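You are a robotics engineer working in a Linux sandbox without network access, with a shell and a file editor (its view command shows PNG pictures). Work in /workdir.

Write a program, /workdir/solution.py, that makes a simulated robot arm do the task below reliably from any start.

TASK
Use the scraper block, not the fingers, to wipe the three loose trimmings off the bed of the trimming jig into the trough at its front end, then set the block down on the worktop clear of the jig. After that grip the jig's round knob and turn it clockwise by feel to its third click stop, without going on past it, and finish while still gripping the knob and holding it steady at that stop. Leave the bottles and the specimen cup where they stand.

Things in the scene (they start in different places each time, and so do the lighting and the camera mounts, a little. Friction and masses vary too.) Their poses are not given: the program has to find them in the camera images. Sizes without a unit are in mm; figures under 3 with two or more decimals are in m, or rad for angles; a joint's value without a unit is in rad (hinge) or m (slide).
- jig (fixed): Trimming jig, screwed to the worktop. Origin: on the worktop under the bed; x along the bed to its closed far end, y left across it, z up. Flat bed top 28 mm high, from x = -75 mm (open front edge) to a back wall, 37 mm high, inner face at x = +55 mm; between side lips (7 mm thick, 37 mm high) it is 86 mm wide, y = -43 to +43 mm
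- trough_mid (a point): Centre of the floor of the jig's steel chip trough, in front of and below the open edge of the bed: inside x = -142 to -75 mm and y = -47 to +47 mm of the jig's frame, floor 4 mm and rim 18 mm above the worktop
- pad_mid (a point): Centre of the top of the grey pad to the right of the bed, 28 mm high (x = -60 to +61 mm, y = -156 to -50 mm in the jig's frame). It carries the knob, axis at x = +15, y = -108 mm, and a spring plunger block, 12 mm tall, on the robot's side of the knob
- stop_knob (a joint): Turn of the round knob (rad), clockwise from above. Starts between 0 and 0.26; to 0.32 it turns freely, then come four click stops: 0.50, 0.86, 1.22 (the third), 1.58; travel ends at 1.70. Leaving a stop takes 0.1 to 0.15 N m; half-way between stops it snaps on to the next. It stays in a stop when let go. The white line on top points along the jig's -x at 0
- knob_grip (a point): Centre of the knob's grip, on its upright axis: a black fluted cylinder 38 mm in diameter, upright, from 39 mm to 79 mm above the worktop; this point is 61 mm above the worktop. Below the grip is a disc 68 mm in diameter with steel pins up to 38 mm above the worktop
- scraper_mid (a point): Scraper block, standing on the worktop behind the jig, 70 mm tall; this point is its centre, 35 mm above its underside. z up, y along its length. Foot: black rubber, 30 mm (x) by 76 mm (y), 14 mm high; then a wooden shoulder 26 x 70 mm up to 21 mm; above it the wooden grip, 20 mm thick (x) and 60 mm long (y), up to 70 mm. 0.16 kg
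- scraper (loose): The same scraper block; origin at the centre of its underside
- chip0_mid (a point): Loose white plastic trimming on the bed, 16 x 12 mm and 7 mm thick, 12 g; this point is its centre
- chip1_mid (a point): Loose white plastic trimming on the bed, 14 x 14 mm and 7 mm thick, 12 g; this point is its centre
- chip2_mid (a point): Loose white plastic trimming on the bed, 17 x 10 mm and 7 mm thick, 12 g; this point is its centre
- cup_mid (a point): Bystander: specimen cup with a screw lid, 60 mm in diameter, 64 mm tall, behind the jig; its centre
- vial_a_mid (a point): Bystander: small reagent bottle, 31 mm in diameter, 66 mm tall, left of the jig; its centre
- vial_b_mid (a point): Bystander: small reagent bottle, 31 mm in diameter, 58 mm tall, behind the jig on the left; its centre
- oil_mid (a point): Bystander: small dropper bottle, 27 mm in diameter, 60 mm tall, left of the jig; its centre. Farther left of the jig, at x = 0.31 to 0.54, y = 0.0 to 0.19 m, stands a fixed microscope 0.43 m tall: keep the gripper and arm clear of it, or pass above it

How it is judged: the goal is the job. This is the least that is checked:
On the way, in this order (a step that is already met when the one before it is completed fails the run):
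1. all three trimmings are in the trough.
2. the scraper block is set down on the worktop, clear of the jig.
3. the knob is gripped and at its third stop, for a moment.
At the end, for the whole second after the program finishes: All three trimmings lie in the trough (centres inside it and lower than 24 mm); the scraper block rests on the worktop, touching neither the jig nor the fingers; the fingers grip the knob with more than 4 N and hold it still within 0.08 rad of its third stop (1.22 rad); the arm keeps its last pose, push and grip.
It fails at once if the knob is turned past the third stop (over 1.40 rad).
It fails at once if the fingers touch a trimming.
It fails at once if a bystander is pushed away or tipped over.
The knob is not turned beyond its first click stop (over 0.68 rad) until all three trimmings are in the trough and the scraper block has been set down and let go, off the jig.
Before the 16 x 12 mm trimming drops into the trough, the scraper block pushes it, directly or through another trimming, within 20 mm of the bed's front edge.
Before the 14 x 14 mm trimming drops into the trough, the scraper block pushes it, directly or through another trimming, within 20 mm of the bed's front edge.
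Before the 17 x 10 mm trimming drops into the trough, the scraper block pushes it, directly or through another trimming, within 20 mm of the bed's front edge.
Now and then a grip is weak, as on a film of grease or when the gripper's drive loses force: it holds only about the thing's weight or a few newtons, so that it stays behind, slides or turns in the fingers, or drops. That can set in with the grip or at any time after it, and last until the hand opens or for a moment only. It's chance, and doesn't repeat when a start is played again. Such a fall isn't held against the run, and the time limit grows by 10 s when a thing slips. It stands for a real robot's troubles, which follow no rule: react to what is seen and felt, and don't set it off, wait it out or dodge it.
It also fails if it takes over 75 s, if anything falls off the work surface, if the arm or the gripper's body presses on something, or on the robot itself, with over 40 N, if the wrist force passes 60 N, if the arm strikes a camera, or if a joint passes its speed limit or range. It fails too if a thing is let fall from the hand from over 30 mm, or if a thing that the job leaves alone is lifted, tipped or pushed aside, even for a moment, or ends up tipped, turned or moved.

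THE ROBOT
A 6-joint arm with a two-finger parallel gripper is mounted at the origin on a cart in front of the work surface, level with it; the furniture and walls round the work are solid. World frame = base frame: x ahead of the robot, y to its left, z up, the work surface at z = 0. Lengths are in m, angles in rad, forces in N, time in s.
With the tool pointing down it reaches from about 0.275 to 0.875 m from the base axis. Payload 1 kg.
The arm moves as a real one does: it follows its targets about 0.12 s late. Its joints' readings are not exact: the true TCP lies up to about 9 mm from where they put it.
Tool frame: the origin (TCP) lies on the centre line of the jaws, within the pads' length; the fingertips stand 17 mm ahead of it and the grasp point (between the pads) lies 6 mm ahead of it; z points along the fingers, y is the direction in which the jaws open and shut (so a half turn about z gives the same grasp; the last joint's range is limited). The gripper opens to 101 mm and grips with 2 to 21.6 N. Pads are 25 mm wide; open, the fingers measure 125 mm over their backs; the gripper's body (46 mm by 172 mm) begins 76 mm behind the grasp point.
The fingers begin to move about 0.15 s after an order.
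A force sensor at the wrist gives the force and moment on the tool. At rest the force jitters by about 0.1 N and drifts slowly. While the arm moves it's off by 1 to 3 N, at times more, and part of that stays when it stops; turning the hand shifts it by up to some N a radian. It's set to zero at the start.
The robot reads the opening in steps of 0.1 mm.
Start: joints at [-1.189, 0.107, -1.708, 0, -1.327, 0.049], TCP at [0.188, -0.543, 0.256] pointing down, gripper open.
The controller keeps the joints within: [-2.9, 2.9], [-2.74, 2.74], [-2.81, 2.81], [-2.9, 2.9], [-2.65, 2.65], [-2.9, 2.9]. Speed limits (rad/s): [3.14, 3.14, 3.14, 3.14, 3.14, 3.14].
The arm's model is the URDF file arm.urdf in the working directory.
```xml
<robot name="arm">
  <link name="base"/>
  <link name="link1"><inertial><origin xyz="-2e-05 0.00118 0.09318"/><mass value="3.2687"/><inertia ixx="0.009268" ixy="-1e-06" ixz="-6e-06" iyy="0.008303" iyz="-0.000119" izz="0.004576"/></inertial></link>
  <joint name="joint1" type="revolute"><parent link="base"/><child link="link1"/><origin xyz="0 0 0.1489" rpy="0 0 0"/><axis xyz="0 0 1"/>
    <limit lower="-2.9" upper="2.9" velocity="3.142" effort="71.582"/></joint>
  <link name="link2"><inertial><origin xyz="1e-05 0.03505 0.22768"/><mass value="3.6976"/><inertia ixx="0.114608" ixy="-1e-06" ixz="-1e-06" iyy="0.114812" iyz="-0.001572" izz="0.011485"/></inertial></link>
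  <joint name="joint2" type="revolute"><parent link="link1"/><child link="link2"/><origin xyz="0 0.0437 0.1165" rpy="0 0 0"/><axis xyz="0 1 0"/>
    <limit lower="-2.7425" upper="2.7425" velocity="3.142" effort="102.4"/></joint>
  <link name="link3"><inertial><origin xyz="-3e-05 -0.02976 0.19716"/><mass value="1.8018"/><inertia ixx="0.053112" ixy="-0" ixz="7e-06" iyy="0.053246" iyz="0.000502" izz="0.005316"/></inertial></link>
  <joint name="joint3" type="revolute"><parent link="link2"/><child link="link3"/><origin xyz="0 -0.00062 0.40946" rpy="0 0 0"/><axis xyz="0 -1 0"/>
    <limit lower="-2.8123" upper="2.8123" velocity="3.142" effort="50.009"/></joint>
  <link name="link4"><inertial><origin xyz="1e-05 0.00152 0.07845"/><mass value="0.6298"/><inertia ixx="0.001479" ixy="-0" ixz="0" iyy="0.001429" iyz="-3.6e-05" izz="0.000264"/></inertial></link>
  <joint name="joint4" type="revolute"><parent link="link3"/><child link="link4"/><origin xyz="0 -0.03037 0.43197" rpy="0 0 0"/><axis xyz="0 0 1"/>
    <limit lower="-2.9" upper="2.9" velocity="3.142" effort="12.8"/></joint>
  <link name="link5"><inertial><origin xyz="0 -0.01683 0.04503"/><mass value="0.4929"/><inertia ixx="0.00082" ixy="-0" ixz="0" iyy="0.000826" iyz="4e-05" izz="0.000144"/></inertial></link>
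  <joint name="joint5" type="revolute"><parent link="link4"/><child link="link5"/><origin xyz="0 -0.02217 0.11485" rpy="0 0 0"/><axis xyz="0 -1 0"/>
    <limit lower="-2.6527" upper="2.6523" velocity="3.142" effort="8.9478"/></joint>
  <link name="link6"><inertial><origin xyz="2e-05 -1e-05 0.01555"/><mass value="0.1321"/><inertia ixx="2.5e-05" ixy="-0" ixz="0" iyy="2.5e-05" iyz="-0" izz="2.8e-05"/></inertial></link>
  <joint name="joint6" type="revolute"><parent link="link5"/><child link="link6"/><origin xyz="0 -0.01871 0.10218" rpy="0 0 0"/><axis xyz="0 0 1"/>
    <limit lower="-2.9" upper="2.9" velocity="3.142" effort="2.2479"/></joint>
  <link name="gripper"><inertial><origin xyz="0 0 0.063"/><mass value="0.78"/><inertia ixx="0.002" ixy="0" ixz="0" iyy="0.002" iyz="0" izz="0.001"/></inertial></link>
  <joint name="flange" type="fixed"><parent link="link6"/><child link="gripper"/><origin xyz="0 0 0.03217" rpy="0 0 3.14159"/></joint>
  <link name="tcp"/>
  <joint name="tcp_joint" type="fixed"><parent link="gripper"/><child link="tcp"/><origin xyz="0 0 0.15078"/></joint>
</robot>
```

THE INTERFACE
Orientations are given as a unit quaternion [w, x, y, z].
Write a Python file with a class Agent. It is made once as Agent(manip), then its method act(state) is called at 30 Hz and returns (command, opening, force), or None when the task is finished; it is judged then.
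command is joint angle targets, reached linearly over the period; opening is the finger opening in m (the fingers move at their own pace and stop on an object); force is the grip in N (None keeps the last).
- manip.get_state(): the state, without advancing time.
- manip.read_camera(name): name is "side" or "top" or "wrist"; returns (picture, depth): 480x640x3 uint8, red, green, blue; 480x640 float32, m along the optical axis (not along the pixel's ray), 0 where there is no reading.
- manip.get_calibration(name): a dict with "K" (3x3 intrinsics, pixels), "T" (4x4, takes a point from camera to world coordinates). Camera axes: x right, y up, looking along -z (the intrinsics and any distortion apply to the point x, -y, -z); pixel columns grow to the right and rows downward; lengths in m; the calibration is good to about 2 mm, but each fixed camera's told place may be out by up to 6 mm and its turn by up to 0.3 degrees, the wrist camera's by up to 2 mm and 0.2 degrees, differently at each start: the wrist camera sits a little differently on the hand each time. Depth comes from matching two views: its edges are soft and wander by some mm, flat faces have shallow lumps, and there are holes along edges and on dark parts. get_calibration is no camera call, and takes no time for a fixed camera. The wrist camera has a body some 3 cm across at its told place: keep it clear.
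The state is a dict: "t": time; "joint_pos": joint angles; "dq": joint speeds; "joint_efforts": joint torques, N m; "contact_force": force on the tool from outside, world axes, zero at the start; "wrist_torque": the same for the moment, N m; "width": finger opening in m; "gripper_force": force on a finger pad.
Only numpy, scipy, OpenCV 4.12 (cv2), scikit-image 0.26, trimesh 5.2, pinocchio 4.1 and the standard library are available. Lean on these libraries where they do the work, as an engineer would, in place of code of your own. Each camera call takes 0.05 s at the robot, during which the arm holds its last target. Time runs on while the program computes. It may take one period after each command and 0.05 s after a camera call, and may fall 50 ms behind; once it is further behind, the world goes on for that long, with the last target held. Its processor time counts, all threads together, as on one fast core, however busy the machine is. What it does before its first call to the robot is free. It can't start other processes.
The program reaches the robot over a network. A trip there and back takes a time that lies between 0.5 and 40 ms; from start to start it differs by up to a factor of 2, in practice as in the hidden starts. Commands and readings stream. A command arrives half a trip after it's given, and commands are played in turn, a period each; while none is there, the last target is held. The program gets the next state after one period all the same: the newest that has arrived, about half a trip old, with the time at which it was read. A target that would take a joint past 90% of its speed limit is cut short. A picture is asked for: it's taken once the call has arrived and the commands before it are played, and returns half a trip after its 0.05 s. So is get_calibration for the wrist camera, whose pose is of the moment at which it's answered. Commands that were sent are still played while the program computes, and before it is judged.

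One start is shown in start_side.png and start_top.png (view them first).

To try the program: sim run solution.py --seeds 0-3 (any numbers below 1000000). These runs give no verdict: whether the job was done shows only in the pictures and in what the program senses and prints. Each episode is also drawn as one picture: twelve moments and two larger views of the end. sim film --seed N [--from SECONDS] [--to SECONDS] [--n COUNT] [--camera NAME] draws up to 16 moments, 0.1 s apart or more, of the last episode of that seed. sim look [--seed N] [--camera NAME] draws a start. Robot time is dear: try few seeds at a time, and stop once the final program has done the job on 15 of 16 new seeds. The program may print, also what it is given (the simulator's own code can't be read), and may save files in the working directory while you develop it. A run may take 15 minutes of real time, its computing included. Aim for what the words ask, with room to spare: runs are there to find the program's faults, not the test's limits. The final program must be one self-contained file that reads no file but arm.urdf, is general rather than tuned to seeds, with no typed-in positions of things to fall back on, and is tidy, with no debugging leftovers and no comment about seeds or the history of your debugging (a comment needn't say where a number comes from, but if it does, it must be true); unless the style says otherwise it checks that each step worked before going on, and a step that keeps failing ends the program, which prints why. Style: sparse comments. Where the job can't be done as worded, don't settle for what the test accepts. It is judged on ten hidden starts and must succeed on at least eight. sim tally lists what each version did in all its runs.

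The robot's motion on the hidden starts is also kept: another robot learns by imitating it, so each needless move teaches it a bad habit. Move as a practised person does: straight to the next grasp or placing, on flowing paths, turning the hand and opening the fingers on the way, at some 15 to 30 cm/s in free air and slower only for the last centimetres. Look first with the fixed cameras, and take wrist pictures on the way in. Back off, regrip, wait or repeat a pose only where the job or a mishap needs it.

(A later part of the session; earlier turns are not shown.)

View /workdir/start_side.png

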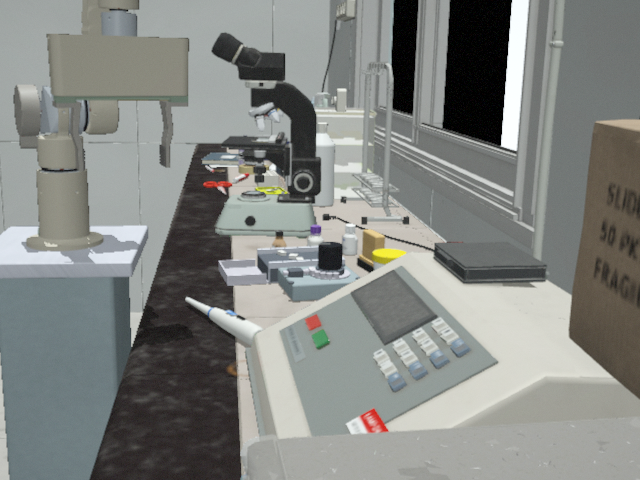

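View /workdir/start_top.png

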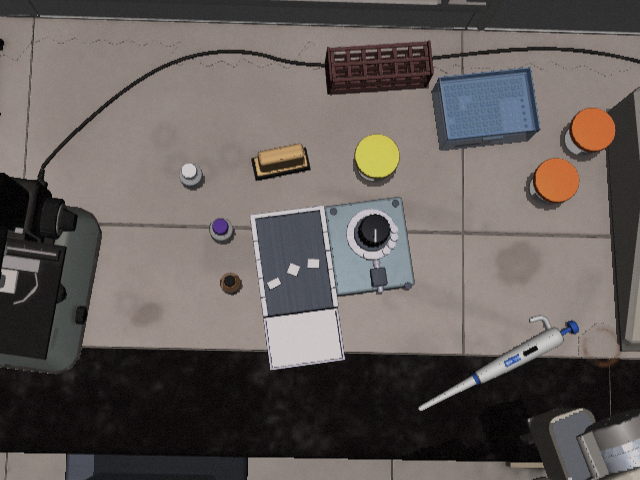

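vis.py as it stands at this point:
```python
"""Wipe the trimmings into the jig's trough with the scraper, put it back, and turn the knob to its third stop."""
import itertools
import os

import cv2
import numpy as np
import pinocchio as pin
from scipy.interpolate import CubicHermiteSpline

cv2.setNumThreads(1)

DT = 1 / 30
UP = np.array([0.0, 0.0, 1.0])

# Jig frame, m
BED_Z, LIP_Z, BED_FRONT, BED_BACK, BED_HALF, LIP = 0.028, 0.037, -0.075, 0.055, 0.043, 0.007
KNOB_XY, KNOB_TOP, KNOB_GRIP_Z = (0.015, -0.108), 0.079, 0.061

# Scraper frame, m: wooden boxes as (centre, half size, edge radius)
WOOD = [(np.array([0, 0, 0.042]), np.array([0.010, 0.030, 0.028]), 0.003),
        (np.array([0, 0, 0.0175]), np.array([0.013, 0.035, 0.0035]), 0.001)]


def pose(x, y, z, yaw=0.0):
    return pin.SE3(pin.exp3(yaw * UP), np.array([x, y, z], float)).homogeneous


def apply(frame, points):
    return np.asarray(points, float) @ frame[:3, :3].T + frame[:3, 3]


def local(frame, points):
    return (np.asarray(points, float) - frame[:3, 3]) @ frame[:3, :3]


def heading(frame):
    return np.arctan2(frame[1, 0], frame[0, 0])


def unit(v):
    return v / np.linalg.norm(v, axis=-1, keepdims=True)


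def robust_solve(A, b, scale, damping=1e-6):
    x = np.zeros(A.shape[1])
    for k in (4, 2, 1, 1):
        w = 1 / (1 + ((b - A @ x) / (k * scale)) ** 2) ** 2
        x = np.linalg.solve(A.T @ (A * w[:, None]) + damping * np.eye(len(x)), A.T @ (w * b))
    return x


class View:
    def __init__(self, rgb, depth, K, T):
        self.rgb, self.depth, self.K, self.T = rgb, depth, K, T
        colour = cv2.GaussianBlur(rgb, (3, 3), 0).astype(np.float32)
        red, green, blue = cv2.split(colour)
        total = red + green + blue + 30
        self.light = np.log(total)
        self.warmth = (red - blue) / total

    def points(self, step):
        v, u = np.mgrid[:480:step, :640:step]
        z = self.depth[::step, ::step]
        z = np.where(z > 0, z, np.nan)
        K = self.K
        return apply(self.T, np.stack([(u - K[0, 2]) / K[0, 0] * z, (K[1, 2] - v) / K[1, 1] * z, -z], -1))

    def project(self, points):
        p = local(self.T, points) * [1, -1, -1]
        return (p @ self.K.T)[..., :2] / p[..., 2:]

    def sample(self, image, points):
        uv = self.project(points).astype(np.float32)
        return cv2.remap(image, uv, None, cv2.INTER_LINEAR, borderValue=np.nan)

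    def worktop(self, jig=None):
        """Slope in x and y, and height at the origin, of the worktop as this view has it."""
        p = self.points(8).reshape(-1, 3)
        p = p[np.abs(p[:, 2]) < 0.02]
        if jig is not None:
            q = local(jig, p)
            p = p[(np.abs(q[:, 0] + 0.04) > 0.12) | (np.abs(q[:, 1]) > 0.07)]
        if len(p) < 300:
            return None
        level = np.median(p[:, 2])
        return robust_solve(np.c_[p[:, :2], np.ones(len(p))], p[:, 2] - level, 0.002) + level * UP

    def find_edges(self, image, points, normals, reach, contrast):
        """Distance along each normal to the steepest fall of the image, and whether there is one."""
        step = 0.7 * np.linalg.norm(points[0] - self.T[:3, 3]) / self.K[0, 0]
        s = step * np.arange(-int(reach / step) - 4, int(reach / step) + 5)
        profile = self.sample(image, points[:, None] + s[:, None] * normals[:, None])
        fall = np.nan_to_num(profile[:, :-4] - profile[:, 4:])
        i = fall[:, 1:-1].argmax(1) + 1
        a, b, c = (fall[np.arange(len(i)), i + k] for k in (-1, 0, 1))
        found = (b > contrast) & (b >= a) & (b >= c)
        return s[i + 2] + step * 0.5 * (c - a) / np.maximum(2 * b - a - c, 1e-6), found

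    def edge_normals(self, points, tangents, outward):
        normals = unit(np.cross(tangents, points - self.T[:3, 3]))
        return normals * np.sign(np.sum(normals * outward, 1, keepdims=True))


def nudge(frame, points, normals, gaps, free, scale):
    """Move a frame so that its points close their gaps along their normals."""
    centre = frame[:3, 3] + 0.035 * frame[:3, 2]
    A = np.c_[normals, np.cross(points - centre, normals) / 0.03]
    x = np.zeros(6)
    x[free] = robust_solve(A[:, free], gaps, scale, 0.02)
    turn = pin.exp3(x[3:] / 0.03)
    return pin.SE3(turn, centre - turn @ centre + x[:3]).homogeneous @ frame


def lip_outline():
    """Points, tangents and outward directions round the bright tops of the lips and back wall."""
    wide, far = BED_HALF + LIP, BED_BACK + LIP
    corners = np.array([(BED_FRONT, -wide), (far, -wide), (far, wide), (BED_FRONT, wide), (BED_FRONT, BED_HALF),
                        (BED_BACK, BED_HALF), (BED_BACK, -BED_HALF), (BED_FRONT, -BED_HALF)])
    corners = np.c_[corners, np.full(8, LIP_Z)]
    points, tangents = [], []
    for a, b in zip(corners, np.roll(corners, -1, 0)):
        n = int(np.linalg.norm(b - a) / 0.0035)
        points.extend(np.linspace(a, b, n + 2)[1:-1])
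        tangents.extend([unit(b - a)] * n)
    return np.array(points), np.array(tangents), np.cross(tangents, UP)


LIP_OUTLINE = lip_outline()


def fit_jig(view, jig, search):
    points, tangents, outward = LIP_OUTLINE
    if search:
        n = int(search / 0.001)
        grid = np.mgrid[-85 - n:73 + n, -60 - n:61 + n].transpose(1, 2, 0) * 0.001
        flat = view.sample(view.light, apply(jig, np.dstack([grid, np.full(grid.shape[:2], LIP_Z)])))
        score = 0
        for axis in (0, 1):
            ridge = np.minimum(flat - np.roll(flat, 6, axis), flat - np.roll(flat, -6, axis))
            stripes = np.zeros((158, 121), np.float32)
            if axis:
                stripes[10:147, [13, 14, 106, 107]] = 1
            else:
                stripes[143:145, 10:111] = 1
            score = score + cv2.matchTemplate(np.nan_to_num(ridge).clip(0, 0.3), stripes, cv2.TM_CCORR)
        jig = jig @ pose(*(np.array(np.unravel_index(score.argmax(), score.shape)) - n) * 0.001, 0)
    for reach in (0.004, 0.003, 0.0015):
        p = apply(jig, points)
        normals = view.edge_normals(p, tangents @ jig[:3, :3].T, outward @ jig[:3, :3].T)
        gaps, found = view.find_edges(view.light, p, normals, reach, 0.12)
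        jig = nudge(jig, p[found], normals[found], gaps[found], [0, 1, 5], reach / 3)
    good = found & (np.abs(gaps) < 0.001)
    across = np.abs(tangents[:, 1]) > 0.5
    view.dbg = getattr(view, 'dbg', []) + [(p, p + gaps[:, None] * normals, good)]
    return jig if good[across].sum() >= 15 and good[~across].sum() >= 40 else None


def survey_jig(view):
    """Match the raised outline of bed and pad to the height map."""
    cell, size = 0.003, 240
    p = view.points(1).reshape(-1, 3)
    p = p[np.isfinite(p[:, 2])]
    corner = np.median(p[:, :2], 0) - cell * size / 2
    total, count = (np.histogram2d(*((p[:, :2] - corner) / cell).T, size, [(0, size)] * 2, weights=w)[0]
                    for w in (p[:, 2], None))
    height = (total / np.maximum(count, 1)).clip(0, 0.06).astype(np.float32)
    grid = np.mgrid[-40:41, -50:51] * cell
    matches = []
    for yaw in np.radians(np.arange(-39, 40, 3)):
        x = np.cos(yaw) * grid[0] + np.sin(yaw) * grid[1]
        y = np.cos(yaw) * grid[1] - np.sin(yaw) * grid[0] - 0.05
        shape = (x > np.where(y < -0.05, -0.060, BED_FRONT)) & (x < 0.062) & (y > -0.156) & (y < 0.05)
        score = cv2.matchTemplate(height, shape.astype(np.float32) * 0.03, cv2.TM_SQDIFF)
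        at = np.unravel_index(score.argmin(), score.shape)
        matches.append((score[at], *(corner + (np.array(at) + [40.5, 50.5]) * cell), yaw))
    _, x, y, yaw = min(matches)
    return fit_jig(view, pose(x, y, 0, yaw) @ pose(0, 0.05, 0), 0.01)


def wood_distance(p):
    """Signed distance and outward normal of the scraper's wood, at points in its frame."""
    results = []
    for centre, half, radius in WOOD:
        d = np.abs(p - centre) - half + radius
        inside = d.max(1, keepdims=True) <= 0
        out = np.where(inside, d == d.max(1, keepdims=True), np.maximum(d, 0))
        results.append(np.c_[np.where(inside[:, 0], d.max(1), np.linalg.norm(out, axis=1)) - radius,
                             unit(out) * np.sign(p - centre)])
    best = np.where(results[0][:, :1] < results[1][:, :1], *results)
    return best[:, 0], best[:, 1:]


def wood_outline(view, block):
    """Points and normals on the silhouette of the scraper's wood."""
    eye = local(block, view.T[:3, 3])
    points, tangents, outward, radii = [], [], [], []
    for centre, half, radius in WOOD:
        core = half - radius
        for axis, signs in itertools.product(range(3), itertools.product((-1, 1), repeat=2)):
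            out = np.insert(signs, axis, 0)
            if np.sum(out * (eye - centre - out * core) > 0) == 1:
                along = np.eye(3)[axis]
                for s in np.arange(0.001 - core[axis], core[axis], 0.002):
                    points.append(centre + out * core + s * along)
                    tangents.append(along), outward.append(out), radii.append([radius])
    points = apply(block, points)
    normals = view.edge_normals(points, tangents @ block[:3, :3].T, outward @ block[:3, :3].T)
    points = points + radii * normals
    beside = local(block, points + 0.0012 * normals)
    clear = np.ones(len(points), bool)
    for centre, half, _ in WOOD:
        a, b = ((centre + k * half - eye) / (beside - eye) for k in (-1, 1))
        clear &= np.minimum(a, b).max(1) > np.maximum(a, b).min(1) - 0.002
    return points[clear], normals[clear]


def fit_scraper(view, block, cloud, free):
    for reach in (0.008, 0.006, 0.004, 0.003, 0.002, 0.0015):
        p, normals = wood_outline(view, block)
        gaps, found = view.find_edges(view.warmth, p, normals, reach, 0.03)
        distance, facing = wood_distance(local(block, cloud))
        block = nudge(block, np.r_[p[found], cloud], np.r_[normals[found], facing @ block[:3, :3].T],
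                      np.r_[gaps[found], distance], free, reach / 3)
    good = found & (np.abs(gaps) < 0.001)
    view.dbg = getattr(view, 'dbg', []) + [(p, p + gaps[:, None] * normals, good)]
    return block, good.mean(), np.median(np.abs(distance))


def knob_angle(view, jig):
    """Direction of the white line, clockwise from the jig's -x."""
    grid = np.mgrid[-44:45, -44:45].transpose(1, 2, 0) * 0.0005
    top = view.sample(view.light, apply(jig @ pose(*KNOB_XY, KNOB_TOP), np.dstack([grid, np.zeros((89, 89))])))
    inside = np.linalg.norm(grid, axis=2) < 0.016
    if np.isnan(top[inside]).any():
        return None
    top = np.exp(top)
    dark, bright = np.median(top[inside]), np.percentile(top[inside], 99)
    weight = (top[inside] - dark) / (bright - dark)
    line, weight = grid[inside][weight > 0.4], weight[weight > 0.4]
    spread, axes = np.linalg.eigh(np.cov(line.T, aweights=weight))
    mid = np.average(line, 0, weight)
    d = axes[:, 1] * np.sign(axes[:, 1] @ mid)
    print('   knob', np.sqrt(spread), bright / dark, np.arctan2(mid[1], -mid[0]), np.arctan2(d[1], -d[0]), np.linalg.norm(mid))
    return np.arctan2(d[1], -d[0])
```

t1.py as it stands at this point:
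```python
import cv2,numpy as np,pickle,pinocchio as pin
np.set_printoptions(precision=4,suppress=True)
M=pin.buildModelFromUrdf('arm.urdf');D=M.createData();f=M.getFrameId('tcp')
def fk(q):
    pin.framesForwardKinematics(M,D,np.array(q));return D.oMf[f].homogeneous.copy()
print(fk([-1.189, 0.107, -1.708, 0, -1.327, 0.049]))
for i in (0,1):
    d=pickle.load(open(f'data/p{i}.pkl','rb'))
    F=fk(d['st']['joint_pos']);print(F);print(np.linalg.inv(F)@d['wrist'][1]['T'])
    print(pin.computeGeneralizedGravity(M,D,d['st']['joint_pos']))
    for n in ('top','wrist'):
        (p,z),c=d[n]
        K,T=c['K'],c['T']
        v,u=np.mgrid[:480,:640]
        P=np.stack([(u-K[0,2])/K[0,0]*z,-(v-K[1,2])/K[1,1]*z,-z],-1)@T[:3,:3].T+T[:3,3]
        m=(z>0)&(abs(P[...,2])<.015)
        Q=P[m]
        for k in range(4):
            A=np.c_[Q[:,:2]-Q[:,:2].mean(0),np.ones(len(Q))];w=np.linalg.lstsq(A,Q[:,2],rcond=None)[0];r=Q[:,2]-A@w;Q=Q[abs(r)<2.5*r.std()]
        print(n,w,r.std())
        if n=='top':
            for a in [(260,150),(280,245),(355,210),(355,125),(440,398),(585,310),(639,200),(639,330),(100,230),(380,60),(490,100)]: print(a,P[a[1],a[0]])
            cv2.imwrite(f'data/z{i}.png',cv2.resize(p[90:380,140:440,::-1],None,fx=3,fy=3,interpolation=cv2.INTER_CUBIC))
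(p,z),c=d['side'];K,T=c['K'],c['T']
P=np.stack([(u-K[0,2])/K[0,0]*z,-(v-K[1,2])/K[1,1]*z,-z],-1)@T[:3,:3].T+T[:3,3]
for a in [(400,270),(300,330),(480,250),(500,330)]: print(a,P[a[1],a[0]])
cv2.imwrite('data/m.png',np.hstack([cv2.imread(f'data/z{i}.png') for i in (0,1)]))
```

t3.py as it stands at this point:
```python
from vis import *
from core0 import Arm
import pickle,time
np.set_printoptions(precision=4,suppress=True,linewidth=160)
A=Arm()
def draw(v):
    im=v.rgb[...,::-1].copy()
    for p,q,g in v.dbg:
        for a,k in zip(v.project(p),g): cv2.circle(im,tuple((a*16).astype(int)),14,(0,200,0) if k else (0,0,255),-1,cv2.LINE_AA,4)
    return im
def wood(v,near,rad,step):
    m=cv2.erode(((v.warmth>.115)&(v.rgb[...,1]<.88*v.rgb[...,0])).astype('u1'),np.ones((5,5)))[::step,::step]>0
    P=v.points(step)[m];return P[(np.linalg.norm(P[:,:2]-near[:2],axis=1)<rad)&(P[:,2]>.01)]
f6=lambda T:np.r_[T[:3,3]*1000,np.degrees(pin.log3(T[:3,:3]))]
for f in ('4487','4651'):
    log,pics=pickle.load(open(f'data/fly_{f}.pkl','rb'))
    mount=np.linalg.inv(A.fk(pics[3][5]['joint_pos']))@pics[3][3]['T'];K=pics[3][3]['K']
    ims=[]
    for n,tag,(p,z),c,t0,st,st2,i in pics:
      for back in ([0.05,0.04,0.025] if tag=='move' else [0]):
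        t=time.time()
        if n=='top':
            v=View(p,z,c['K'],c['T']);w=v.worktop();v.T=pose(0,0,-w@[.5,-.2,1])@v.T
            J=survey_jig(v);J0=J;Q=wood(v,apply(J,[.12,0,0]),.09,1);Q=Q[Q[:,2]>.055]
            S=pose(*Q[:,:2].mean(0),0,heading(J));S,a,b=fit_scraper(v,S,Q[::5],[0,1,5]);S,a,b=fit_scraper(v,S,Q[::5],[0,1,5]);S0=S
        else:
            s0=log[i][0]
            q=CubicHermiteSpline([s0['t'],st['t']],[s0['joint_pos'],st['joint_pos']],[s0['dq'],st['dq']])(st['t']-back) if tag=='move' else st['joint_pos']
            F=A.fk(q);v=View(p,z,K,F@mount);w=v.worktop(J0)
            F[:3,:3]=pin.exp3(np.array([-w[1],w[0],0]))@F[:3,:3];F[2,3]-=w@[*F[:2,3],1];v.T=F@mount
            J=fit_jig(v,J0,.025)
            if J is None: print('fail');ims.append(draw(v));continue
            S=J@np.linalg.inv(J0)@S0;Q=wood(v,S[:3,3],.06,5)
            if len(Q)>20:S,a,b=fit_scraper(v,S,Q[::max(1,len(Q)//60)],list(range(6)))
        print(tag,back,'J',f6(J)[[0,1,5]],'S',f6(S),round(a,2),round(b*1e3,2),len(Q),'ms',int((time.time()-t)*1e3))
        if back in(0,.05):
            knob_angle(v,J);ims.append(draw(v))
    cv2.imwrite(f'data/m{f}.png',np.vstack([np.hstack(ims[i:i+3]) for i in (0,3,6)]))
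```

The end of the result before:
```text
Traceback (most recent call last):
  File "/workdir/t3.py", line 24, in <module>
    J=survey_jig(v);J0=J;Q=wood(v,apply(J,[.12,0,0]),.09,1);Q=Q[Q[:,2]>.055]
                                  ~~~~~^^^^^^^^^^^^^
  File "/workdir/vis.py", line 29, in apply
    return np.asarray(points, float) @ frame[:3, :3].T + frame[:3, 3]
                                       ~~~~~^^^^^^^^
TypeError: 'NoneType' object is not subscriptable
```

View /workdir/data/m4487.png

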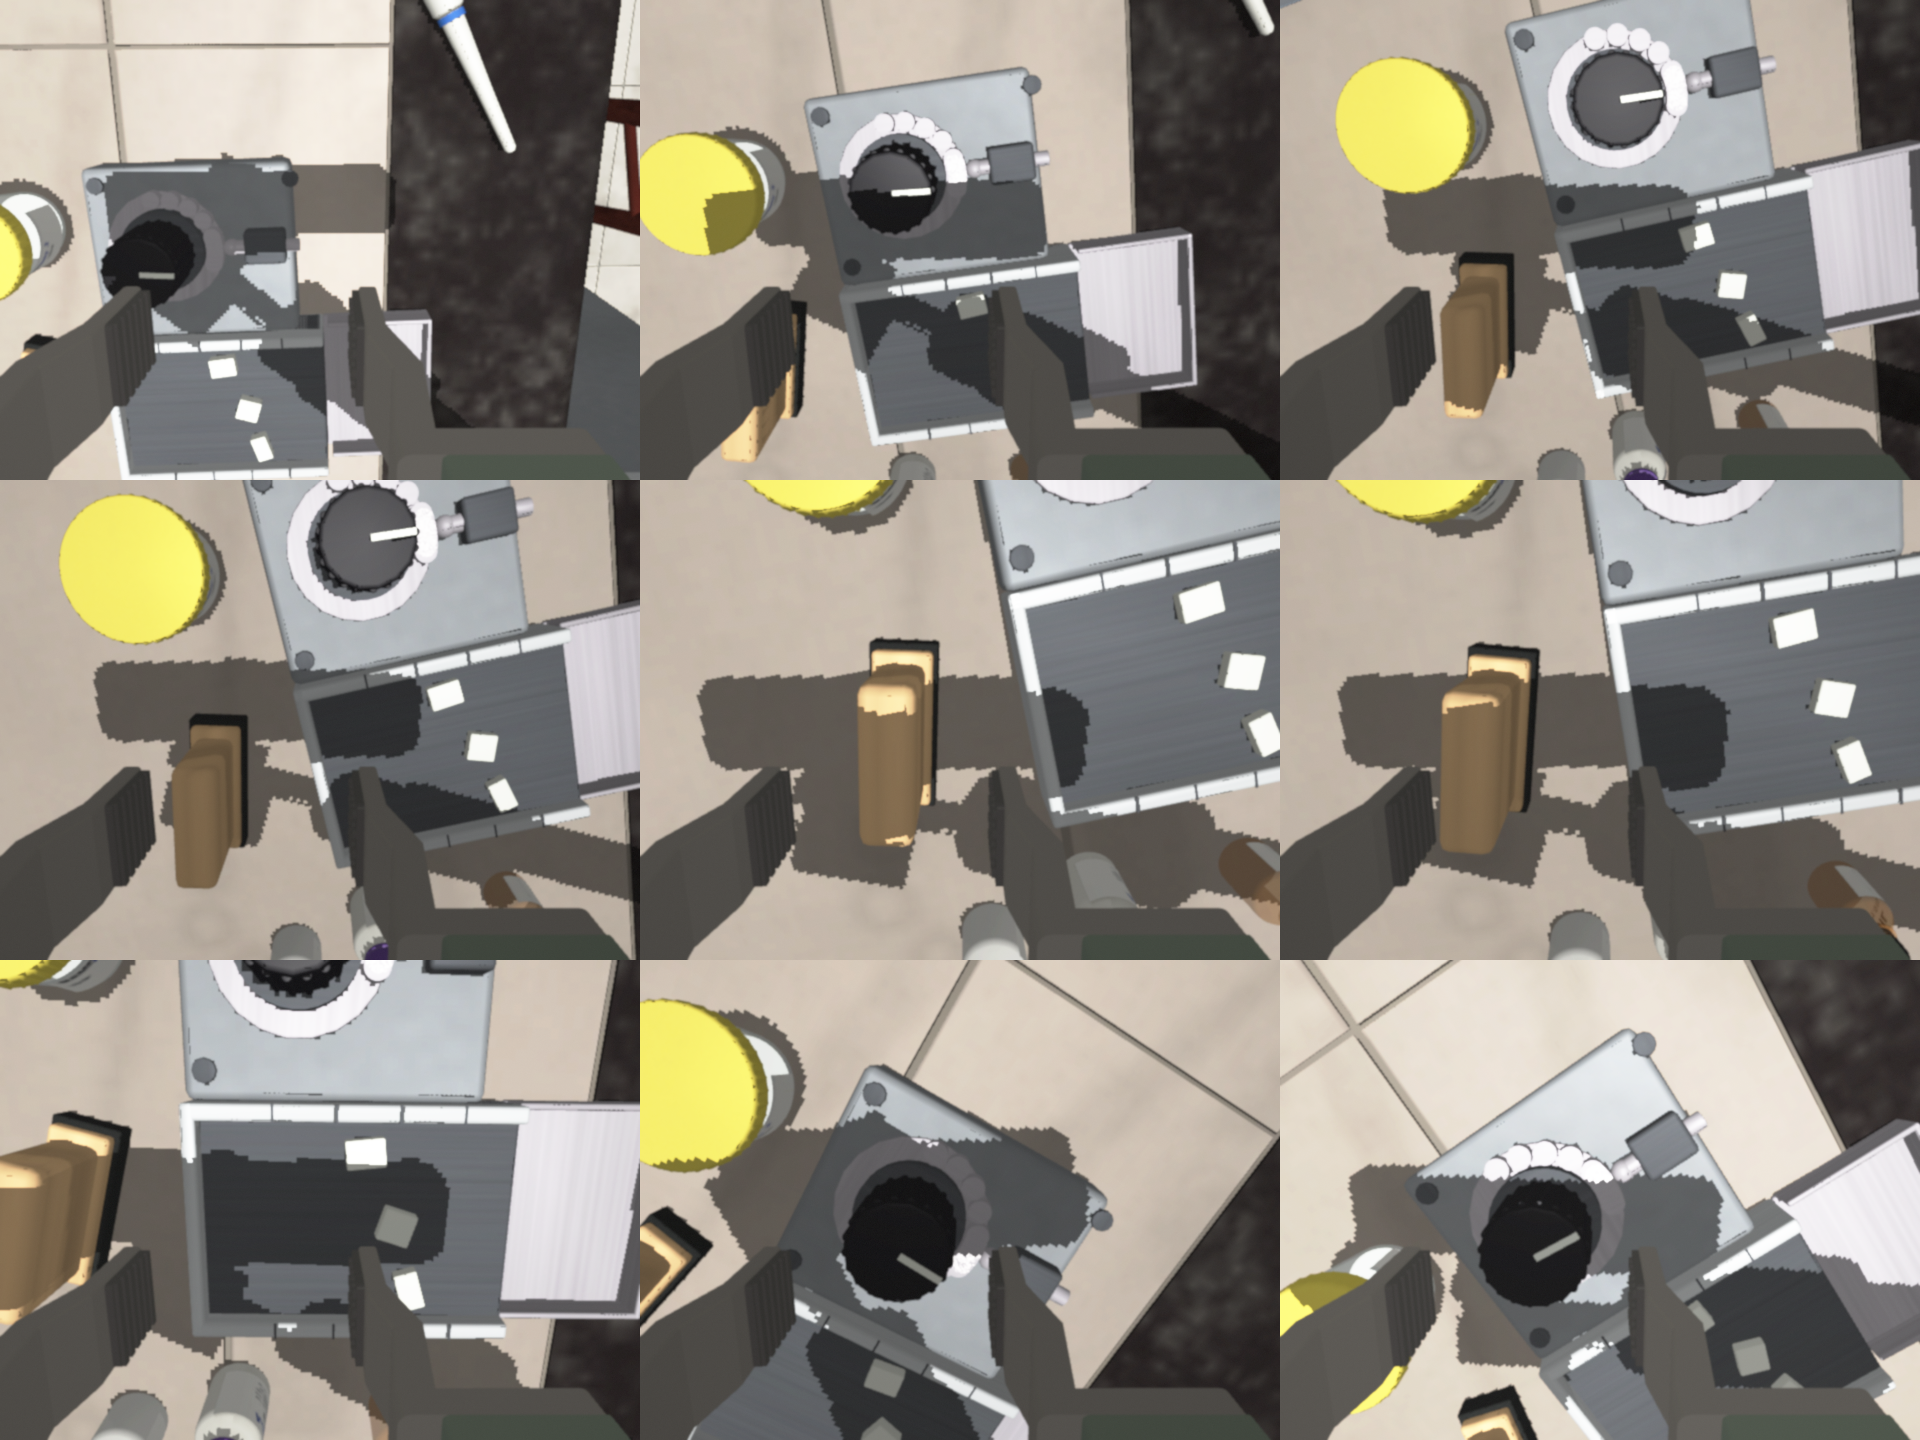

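```bash
cd /workdir; cat > t4.py <<'E'
import vis
from vis import *
import pickle
o=vis.fit_jig
def f(v,j,s):
    print(j[:2,3],heading(j));r=o(v,j,s);p,q,g=v.dbg[-1];print(g.sum(),len(g),np.round(np.linalg.norm(p-q,axis=1)*1e3,1),p.mean(0));return r
vis.fit_jig=f
for n in ('4487','4651'):
    log,pics=pickle.load(open(f'data/fly_{n}.pkl','rb'))
    (p,z),c=pics[0][2:4]
    v=View(p,z,c['K'],c['T']);w=v.worktop();print(w);v.T=pose(0,0,-w@[.5,-.2,1])@v.T
    print(survey_jig(v))
E
python t4.py
```

```text
[-1.22990634e-03 -3.78990562e-03 -3.75354602e-05]
[ 0.43152134 -0.26807984] 0.10471975511965978
108 206 [1.80553e+04 3.72964e+04 2.58845e+04 3.40000e+00 1.60000e+00 1.30000e+00
 1.40000e+00 1.40000e+00 4.00000e-01 9.00000e-01 9.00000e-01 1.20000e+00
 1.10000e+00 1.10000e+00 7.00000e-01 8.00000e-01 8.00000e-01 8.00000e-01
 1.10000e+00 1.10000e+00 1.20000e+00 1.30000e+00 1.10000e+00 8.00000e-01
 8.00000e-01 1.00000e+00 1.30000e+00 1.00000e+00 6.00000e-01 4.00000e-01
 6.00000e-01 7.00000e-01 9.00000e-01 1.30000e+00 1.10000e+00 1.10000e+00
 1.00000e+00 8.00000e-01 7.00000e-01 2.50000e+00 2.62879e+04 4.86000e+01
 2.70000e+00 1.60000e+00 1.00000e+00 3.00000e-01 7.00000e-01 1.20000e+00
 2.80000e+00 1.90000e+00 8.00000e-01 5.27980e+03 4.00000e-01 1.00000e+00
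 1.30000e+00 1.90000e+00 9.00000e-01 1.10000e+00 7.20000e+00 7.00000e-01
 1.20000e+00 2.40000e+00 4.62940e+03 1.20000e+00 2.70000e+00 1.70000e+00
 2.63950e+03 8.00000e-01 9.00000e-01 8.00000e-01 8.00000e-01 7.00000e-01
 9.00000e-01 4.00000e-01 5.00000e-01 7.00000e-01 8.00000e-01 8.00000e-01
 8.00000e-01 1.20000e+00 1.40000e+00 1.40000e+00 1.30000e+00 1.00000e+00
 8.00000e-01 8.00000e-01 1.00000e+00 1.20000e+00 8.00000e-01 7.00000e-01
 5.00000e-01 5.00000e-01 6.00000e-01 9.00000e-01 1.40000e+00 9.00000e-01
 8.00000e-01 7.00000e-01 1.30000e+00 1.30000e+00 1.20000e+00 1.20000e+00
 1.70000e+00 2.40000e+00 2.60000e+00 3.75977e+04 3.10000e+00 2.50000e+00
 2.50000e+00 2.30000e+00 5.00000e-01 7.00000e-01 7.00000e-01 5.00000e-01
 3.00000e-01 2.00000e-01 3.00000e-01 6.00000e-01 9.00000e-01 9.00000e-01
 8.00000e-01 8.00000e-01 4.00000e-01 2.00000e-01 2.00000e-01 4.00000e-01
 5.00000e-01 6.00000e-01 6.00000e-01 7.00000e-01 4.00000e-01 2.00000e-01
 1.00000e-01 2.00000e-01 4.00000e-01 6.00000e-01 7.00000e-01 7.00000e-01
 6.00000e-01 5.00000e-01 6.00000e-01 1.00000e-01 1.00000e-01 4.00000e-01
 1.20000e+00 6.00000e-01 2.80000e+00 6.00000e-01 3.60000e+00 3.00000e+00
 1.36000e+01 1.60000e+00 2.50000e+00 1.50000e+00 2.60000e+00 3.11200e+03
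 1.90000e+00 2.90000e+00 2.60000e+00 3.00000e-01 3.20000e+00 1.80000e+00
 3.14570e+03 2.10000e+00 2.70000e+00 3.50000e+00 2.00000e-01 7.00000e-01
 3.00000e-01 4.00000e-01 4.00000e-01 4.00000e-01 4.00000e-01 4.00000e-01
 1.00000e-01 1.00000e-01 2.00000e-01 3.00000e-01 6.00000e-01 4.00000e-01
 4.00000e-01 3.00000e-01 3.00000e-01 5.00000e-01 5.00000e-01 5.00000e-01
 4.00000e-01 5.00000e-01 7.00000e-01 6.00000e-01 6.00000e-01 3.00000e-01
 4.00000e-01 6.00000e-01 3.00000e-01 2.00000e-01 2.00000e-01 1.00000e-01
 3.00000e-01 3.00000e-01 4.00000e-01 2.30000e+00 3.40000e+00 3.60000e+00
 3.10000e+00 6.40000e+00] [ 0.44182445 -0.26485647  0.037     ]
None
[0.00158762 0.00034144 0.00452515]
[ 0.46260889 -0.25603144] -0.20943951023931953
197 206 [0.3 0.5 0.5 0.1 0.6 0.5 0.4 0.8 0.7 0.3 0.8 0.8 0.7 0.6 0.6 0.3 0.7 0.5
 0.3 0.7 0.8 0.3 0.7 0.8 0.6 0.5 0.6 0.5 0.6 0.6 0.3 0.7 0.8 0.3 0.6 0.8
 0.7 0.4 0.6 0.6 0.5 0.7 0.5 0.5 0.7 0.5 0.3 0.7 0.4 0.6 0.7 0.4 0.4 0.7
 0.5 0.5 0.7 0.5 0.6 0.6 0.4 0.6 0.7 0.5 0.6 0.6 0.7 0.2 0.8 0.5 0.3 0.7
 0.4 0.5 0.6 0.4 0.5 0.5 0.2 0.5 0.6 0.2 0.6 0.6 0.4 0.8 0.4 0.3 0.8 0.3
 0.4 0.8 0.2 0.5 0.6 0.2 0.8 0.6 0.5 0.9 0.4 0.4 0.8 0.3 0.5 0.7 1.9 0.
 0.1 0.2 0.1 0.  0.  0.2 0.1 0.2 0.1 0.1 0.2 0.1 0.  0.2 0.1 0.1 0.2 0.2
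 0.1 0.1 0.1 0.1 0.1 0.  0.1 0.1 0.1 0.1 0.2 0.1 0.1 0.1 0.1 0.1 0.1 0.1
 0.7 1.  0.9 1.  1.  1.  1.  1.  0.9 1.  1.  0.9 1.  1.  0.9 1.  1.  0.8
 1.  1.  0.8 1.  0.9 0.9 0.1 0.1 0.2 0.1 0.  0.1 0.  0.1 0.1 0.  0.  0.1
 0.  0.2 0.1 0.  0.  0.1 0.  0.  0.1 0.  0.1 0.1 0.2 0.1 0.1 0.1 0.  0.2
 0.1 0.1 0.1 0.1 0.  0.1 0.1 1.8] [ 0.47199915 -0.25512235  0.037     ]
[[ 0.98648667  0.16384155  0.          0.46357096]
 [-0.16384155  0.98648667  0.         -0.25374486]
 [ 0.          0.          1.          0.        ]
 [ 0.          0.          0.          1.        ]]
```

```bash
cd /workdir; python - <<'E'
s=open('vis.py').read()
s=s.replace("self.light = np.log(total)","self.light = total")
s=s.replace("flat = view.sample(view.light, apply(jig, np.dstack([grid, np.full(grid.shape[:2], LIP_Z)])))","flat = np.log(view.sample(view.light, apply(jig, np.dstack([grid, np.full(grid.shape[:2], LIP_Z)]))))")
s=s.replace("reach, 0.12)","reach, 25)").replace("    top = np.exp(top)\n","")
s=s.replace("    height = (total / np.maximum(count, 1)).clip(0, 0.06).astype(np.float32)","    height = (total / np.maximum(count, 1)).clip(0, 0.03).astype(np.float32)\n    view.H=height\n    height = cv2.inpaint(height * 1000, (count == 0).astype(np.uint8), 1, cv2.INPAINT_NS) / 1000\n    view.H=np.hstack([view.H,height])")
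open('vis.py','w').write(s)
E
cat > t4.py <<'E'
import vis,time
from vis import *
import pickle
o=vis.fit_jig
def f(v,j,s):
    print(j[:2,3],heading(j));r=o(v,j,s);p,q,g=v.dbg[-1];print(g.sum(),len(g));return r
vis.fit_jig=f
H=[]
for n in ('4487','4651'):
    log,pics=pickle.load(open(f'data/fly_{n}.pkl','rb'))
    (p,z),c=pics[0][2:4];t=time.time()
    v=View(p,z,c['K'],c['T']);w=v.worktop();print(w);v.T=pose(0,0,-w@[.5,-.2,1])@v.T
    print(survey_jig(v),time.time()-t);H.append(v.H)
cv2.imwrite('data/m.png',cv2.resize(np.vstack(H)*8000,None,fx=2,fy=2).astype('u1'))
E
python t4.py; python t3.py
```

View /workdir/data/m.png

```text
[-1.22990634e-03 -3.78990562e-03 -3.75354602e-05]
[ 0.44613097 -0.26487446] 0.05235987755982989
134 206
[[ 0.99955911 -0.02969144  0.          0.44838901]
 [ 0.02969144  0.99955911  0.         -0.26430445]
 [ 0.          0.          1.          0.        ]
 [ 0.          0.          0.          1.        ]] 0.1331343650817871
[0.00158762 0.00034144 0.00452515]
[ 0.46560889 -0.25603144] -0.20943951023931953
179 206
[[ 0.98652482  0.16361167  0.          0.46346504]
 [-0.16361167  0.98652482  0.         -0.2535465 ]
 [ 0.          0.          1.          0.        ]
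 [ 0.          0.          0.          1.        ]] 0.09380078315734863
start 0 J [ 448.389  -264.3045    1.7014] S [ 566.686  -263.1338    0.        0.       -0.      -12.8143] 1.0 2.89 495 ms 120
   knob [0.001  0.0046] 2.9878073 0.051187993088554026 0.073161110082788 0.006349337030082065
move 0.05 J [ 450.4653 -265.8229    1.3416] S [ 568.7673 -265.3952    0.        0.       -0.      -13.1741] 1.0 2.89 0 ms 11
   knob [0.0022 0.0087] 4.025962 1.0071463335727493 -0.44479895143625414 0.005661339655753249
move 0.04 J [ 453.1001 -264.4884    1.1231] S [ 571.4029 -264.5118    0.        0.       -0.      -13.3926] 1.0 2.89 0 ms 10
move 0.025 J [ 457.011  -262.4942    0.8129] S [ 575.3119 -263.1582    0.        0.       -0.      -13.7029] 1.0 2.89 0 ms 10
move 0.05 J [ 449.5514 -265.2717    0.9721] S [ 567.1389 -265.3207   -0.6824   -0.346     0.8985  -14.2563] 0.5 0.26 42 ms 21
   knob [0.0008 0.0049] 3.0685637 0.25756230800823887 0.08396837700779847 0.006854524157597018
move 0.04 J [ 451.3292 -264.0494    0.8393] S [ 568.906  -264.4251   -0.6731   -0.3717    0.9029  -14.4071] 0.5 0.26 42 ms 20
move 0.025 J [ 453.9367 -262.2196    0.624 ] S [ 571.498  -263.0611   -0.6565   -0.4221    0.914   -14.6302] 0.5 0.26 42 ms 20
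rest 0 J [ 450.8627 -264.547     1.4226] S [ 567.7821 -264.7615   -0.8728   -0.854    -0.1917  -13.9645] 0.85 0.56 296 ms 20
   knob [0.0008 0.0047] 2.4400039 0.18806120580493874 0.07944451281180133 0.007646760778587636
move 0.05 J [ 451.4407 -264.3622    1.4662] S [ 567.7915 -264.7396   -0.5985   -1.1277    0.0766  -13.5518] 0.85 0.51 332 ms 23
   knob [0.0008 0.0045] 2.4849427 0.1693235394915986 0.07800046500088177 0.007913479452453735
move 0.04 J [ 452.2995 -263.5087    1.4651] S [ 568.6292 -263.8887   -0.5989   -1.1263    0.077   -13.5525] 0.85 0.51 332 ms 22
move 0.025 J [ 453.5757 -262.213     1.4721] S [ 569.9245 -262.5806   -0.6005   -1.1254    0.0763  -13.5498] 0.85 0.52 332 ms 21
rest 0 J [ 451.871  -264.067     1.2788] S [ 568.7716 -263.4249   -0.4749    0.6215    0.2094  -13.6347] 1.0 0.46 376 ms 24
move 0.05 J [ 451.5024 -264.1063    1.3864] S [ 568.4939 -263.7661   -0.6324   -0.2669    0.1587  -13.5737] 0.99 0.44 500 ms 21
move 0.04 J [ 450.201  -264.5179    1.5997] S [ 567.1884 -263.7399   -0.6313   -0.2678    0.1602  -13.3572] 0.99 0.44 500 ms 21
move 0.025 J [ 448.1878 -265.1381    1.9224] S [ 565.1672 -263.6998   -0.6315   -0.2667    0.1612  -13.0379] 0.99 0.44 500 ms 21
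rest 0 J [ 450.3169 -264.1927    1.4632] S [ 567.6524 -264.2353   -0.3939   -0.8065    1.2391  -14.3944] 0.71 0.34 546 ms 21
fail
Traceback (most recent call last):
  File "/workdir/t3.py", line 27, in <module>
    s0=log[i][0]
       ~~~^^^
IndexError: list index out of range
```

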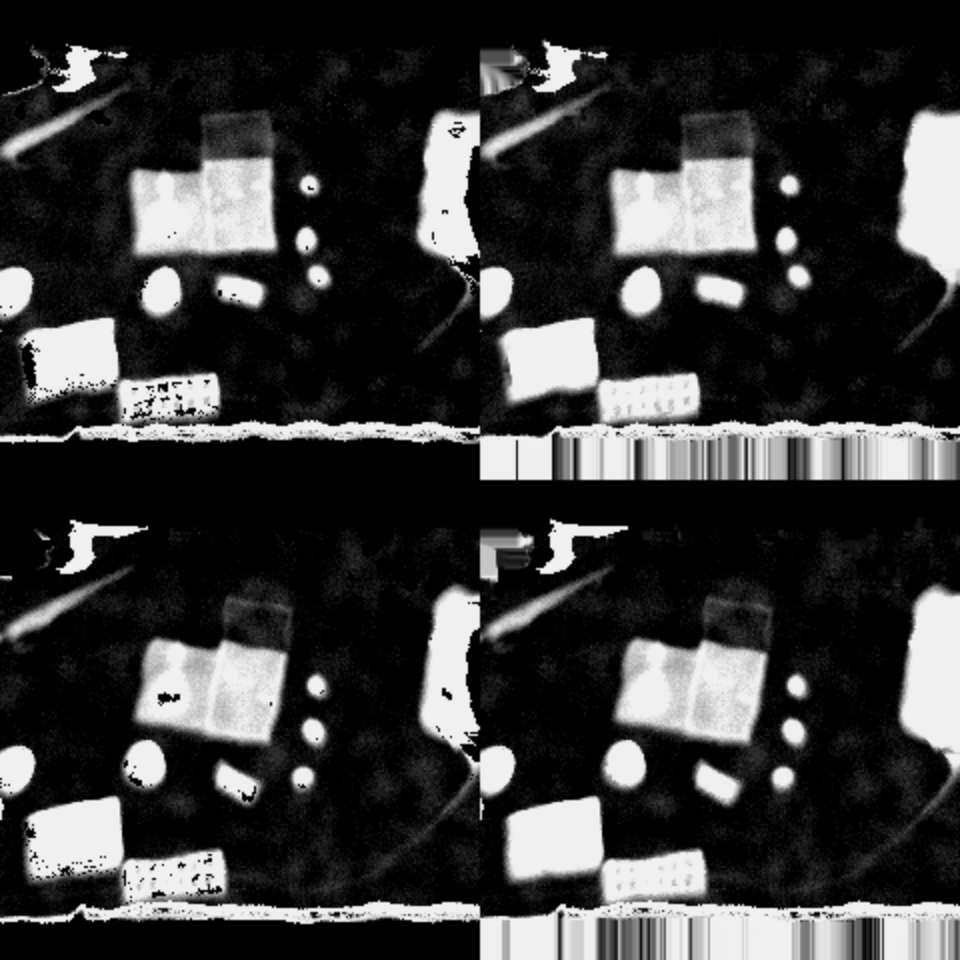

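```bash
cd /workdir; sed -i '/view.H=/d;/cv2.inpaint/d' vis.py; sed -i 's/s0=log\[i\]\[0\]/s0=log[min(i,len(log)-1)][0]/; s/\[0.05,0.04,0.025\]/[0.05]/' t3.py; python t3.py
```

View /workdir/data/m4487.png

```text
start 0 J [ 448.389  -264.3045    1.7014] S [ 566.686  -263.1338    0.        0.       -0.      -12.8143] 1.0 2.89 495 ms 137
   knob [0.001  0.0046] 2.9878073 0.051187993088554026 0.073161110082788 0.006349337030082065
move 0.05 J [ 450.4653 -265.8229    1.3416] S [ 568.7673 -265.3952    0.        0.       -0.      -13.1741] 1.0 2.89 0 ms 11
   knob [0.0022 0.0087] 4.025962 1.0071463335727493 -0.44479895143625414 0.005661339655753249
move 0.05 J [ 449.5514 -265.2717    0.9721] S [ 567.1389 -265.3207   -0.6824   -0.346     0.8985  -14.2563] 0.5 0.26 42 ms 21
   knob [0.0008 0.0049] 3.0685637 0.25756230800823887 0.08396837700779847 0.006854524157597018
rest 0 J [ 450.8627 -264.547     1.4226] S [ 567.7821 -264.7615   -0.8728   -0.854    -0.1917  -13.9645] 0.85 0.56 296 ms 21
   knob [0.0008 0.0047] 2.4400039 0.18806120580493874 0.07944451281180133 0.007646760778587636
move 0.05 J [ 451.4407 -264.3622    1.4662] S [ 567.7915 -264.7396   -0.5985   -1.1277    0.0766  -13.5518] 0.85 0.51 332 ms 23
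   knob [0.0008 0.0045] 2.4849427 0.1693235394915986 0.07800046500088177 0.007913479452453735
rest 0 J [ 451.871  -264.067     1.2788] S [ 568.7716 -263.4249   -0.4749    0.6215    0.2094  -13.6347] 1.0 0.46 376 ms 22
move 0.05 J [ 451.5024 -264.1063    1.3864] S [ 568.4939 -263.7661   -0.6324   -0.2669    0.1587  -13.5737] 0.99 0.44 500 ms 25
rest 0 J [ 450.3169 -264.1927    1.4632] S [ 567.6524 -264.2353   -0.3939   -0.8065    1.2391  -14.3944] 0.71 0.34 546 ms 22
fail
fail
start 0 J [ 463.465  -253.5465   -9.4166] S [ 588.6649 -264.8287    0.        0.       -0.      -28.322 ] 0.96 3.66 420 ms 119
   knob [0.001  0.0046] 5.130719 0.13427910626710898 0.13781174690498013 0.0075008489737882385
move 0.05 J [ 463.0094 -258.8836  -10.1295] S [ 583.8614 -273.2622    2.5755   -4.943     3.9579  -31.0534] 0.17 0.15 21 ms 23
   knob [0.0011 0.0046] 3.6410854 0.22305070057243392 0.12841221062187655 0.00794558973712817
move 0.05 J [ 464.2727 -257.4071  -10.3081] S [ 588.7514 -271.3566   -0.2721   -0.8201    0.002   -29.5248] 0.54 0.41 233 ms 22
   knob [0.001  0.0048] 3.9910042 0.2072064943871011 0.13025673686914516 0.007571651151649074
rest 0 J [ 462.2505 -258.4301   -9.9081] S [ 586.8787 -272.1415   -0.3003   -1.5272    0.1786  -29.5361] 0.89 0.45 298 ms 23
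   knob [0.0008 0.0048] 4.548618 0.1481057272638333 0.13853843557068554 0.0076618553033792605
move 0.05 J [ 462.8793 -258.1785   -9.9542] S [ 587.3568 -271.511    -0.1994   -0.7046   -0.0406  -29.2145] 0.86 0.4 336 ms 21
rest 0 J [ 463.5277 -258.2466   -9.5627] S [ 587.6289 -271.001    -0.1548   -0.1871    0.0691  -29.1309] 0.98 0.52 490 ms 24
move 0.05 J [ 463.9303 -258.4221   -9.7998] S [ 586.7251 -270.992    -0.465    -0.9983    0.2386  -28.9504] 0.86 0.69 491 ms 29
rest 0 J [ 461.777  -257.9324   -9.964 ] S [ 586.5311 -270.9776   -0.8212   -0.4971    1.0152  -29.5439] 0.66 0.39 510 ms 27
fail
rest 0 J [ 463.125  -259.7841   -9.8742] S [ 588.2307 -272.0659    0.        0.       -0.      -28.7796] 0.66 0.39 15 ms 12
   knob [0.0009 0.0048] 4.462679 0.1974556410563222 0.13672995559095588 0.007674309611773414
```

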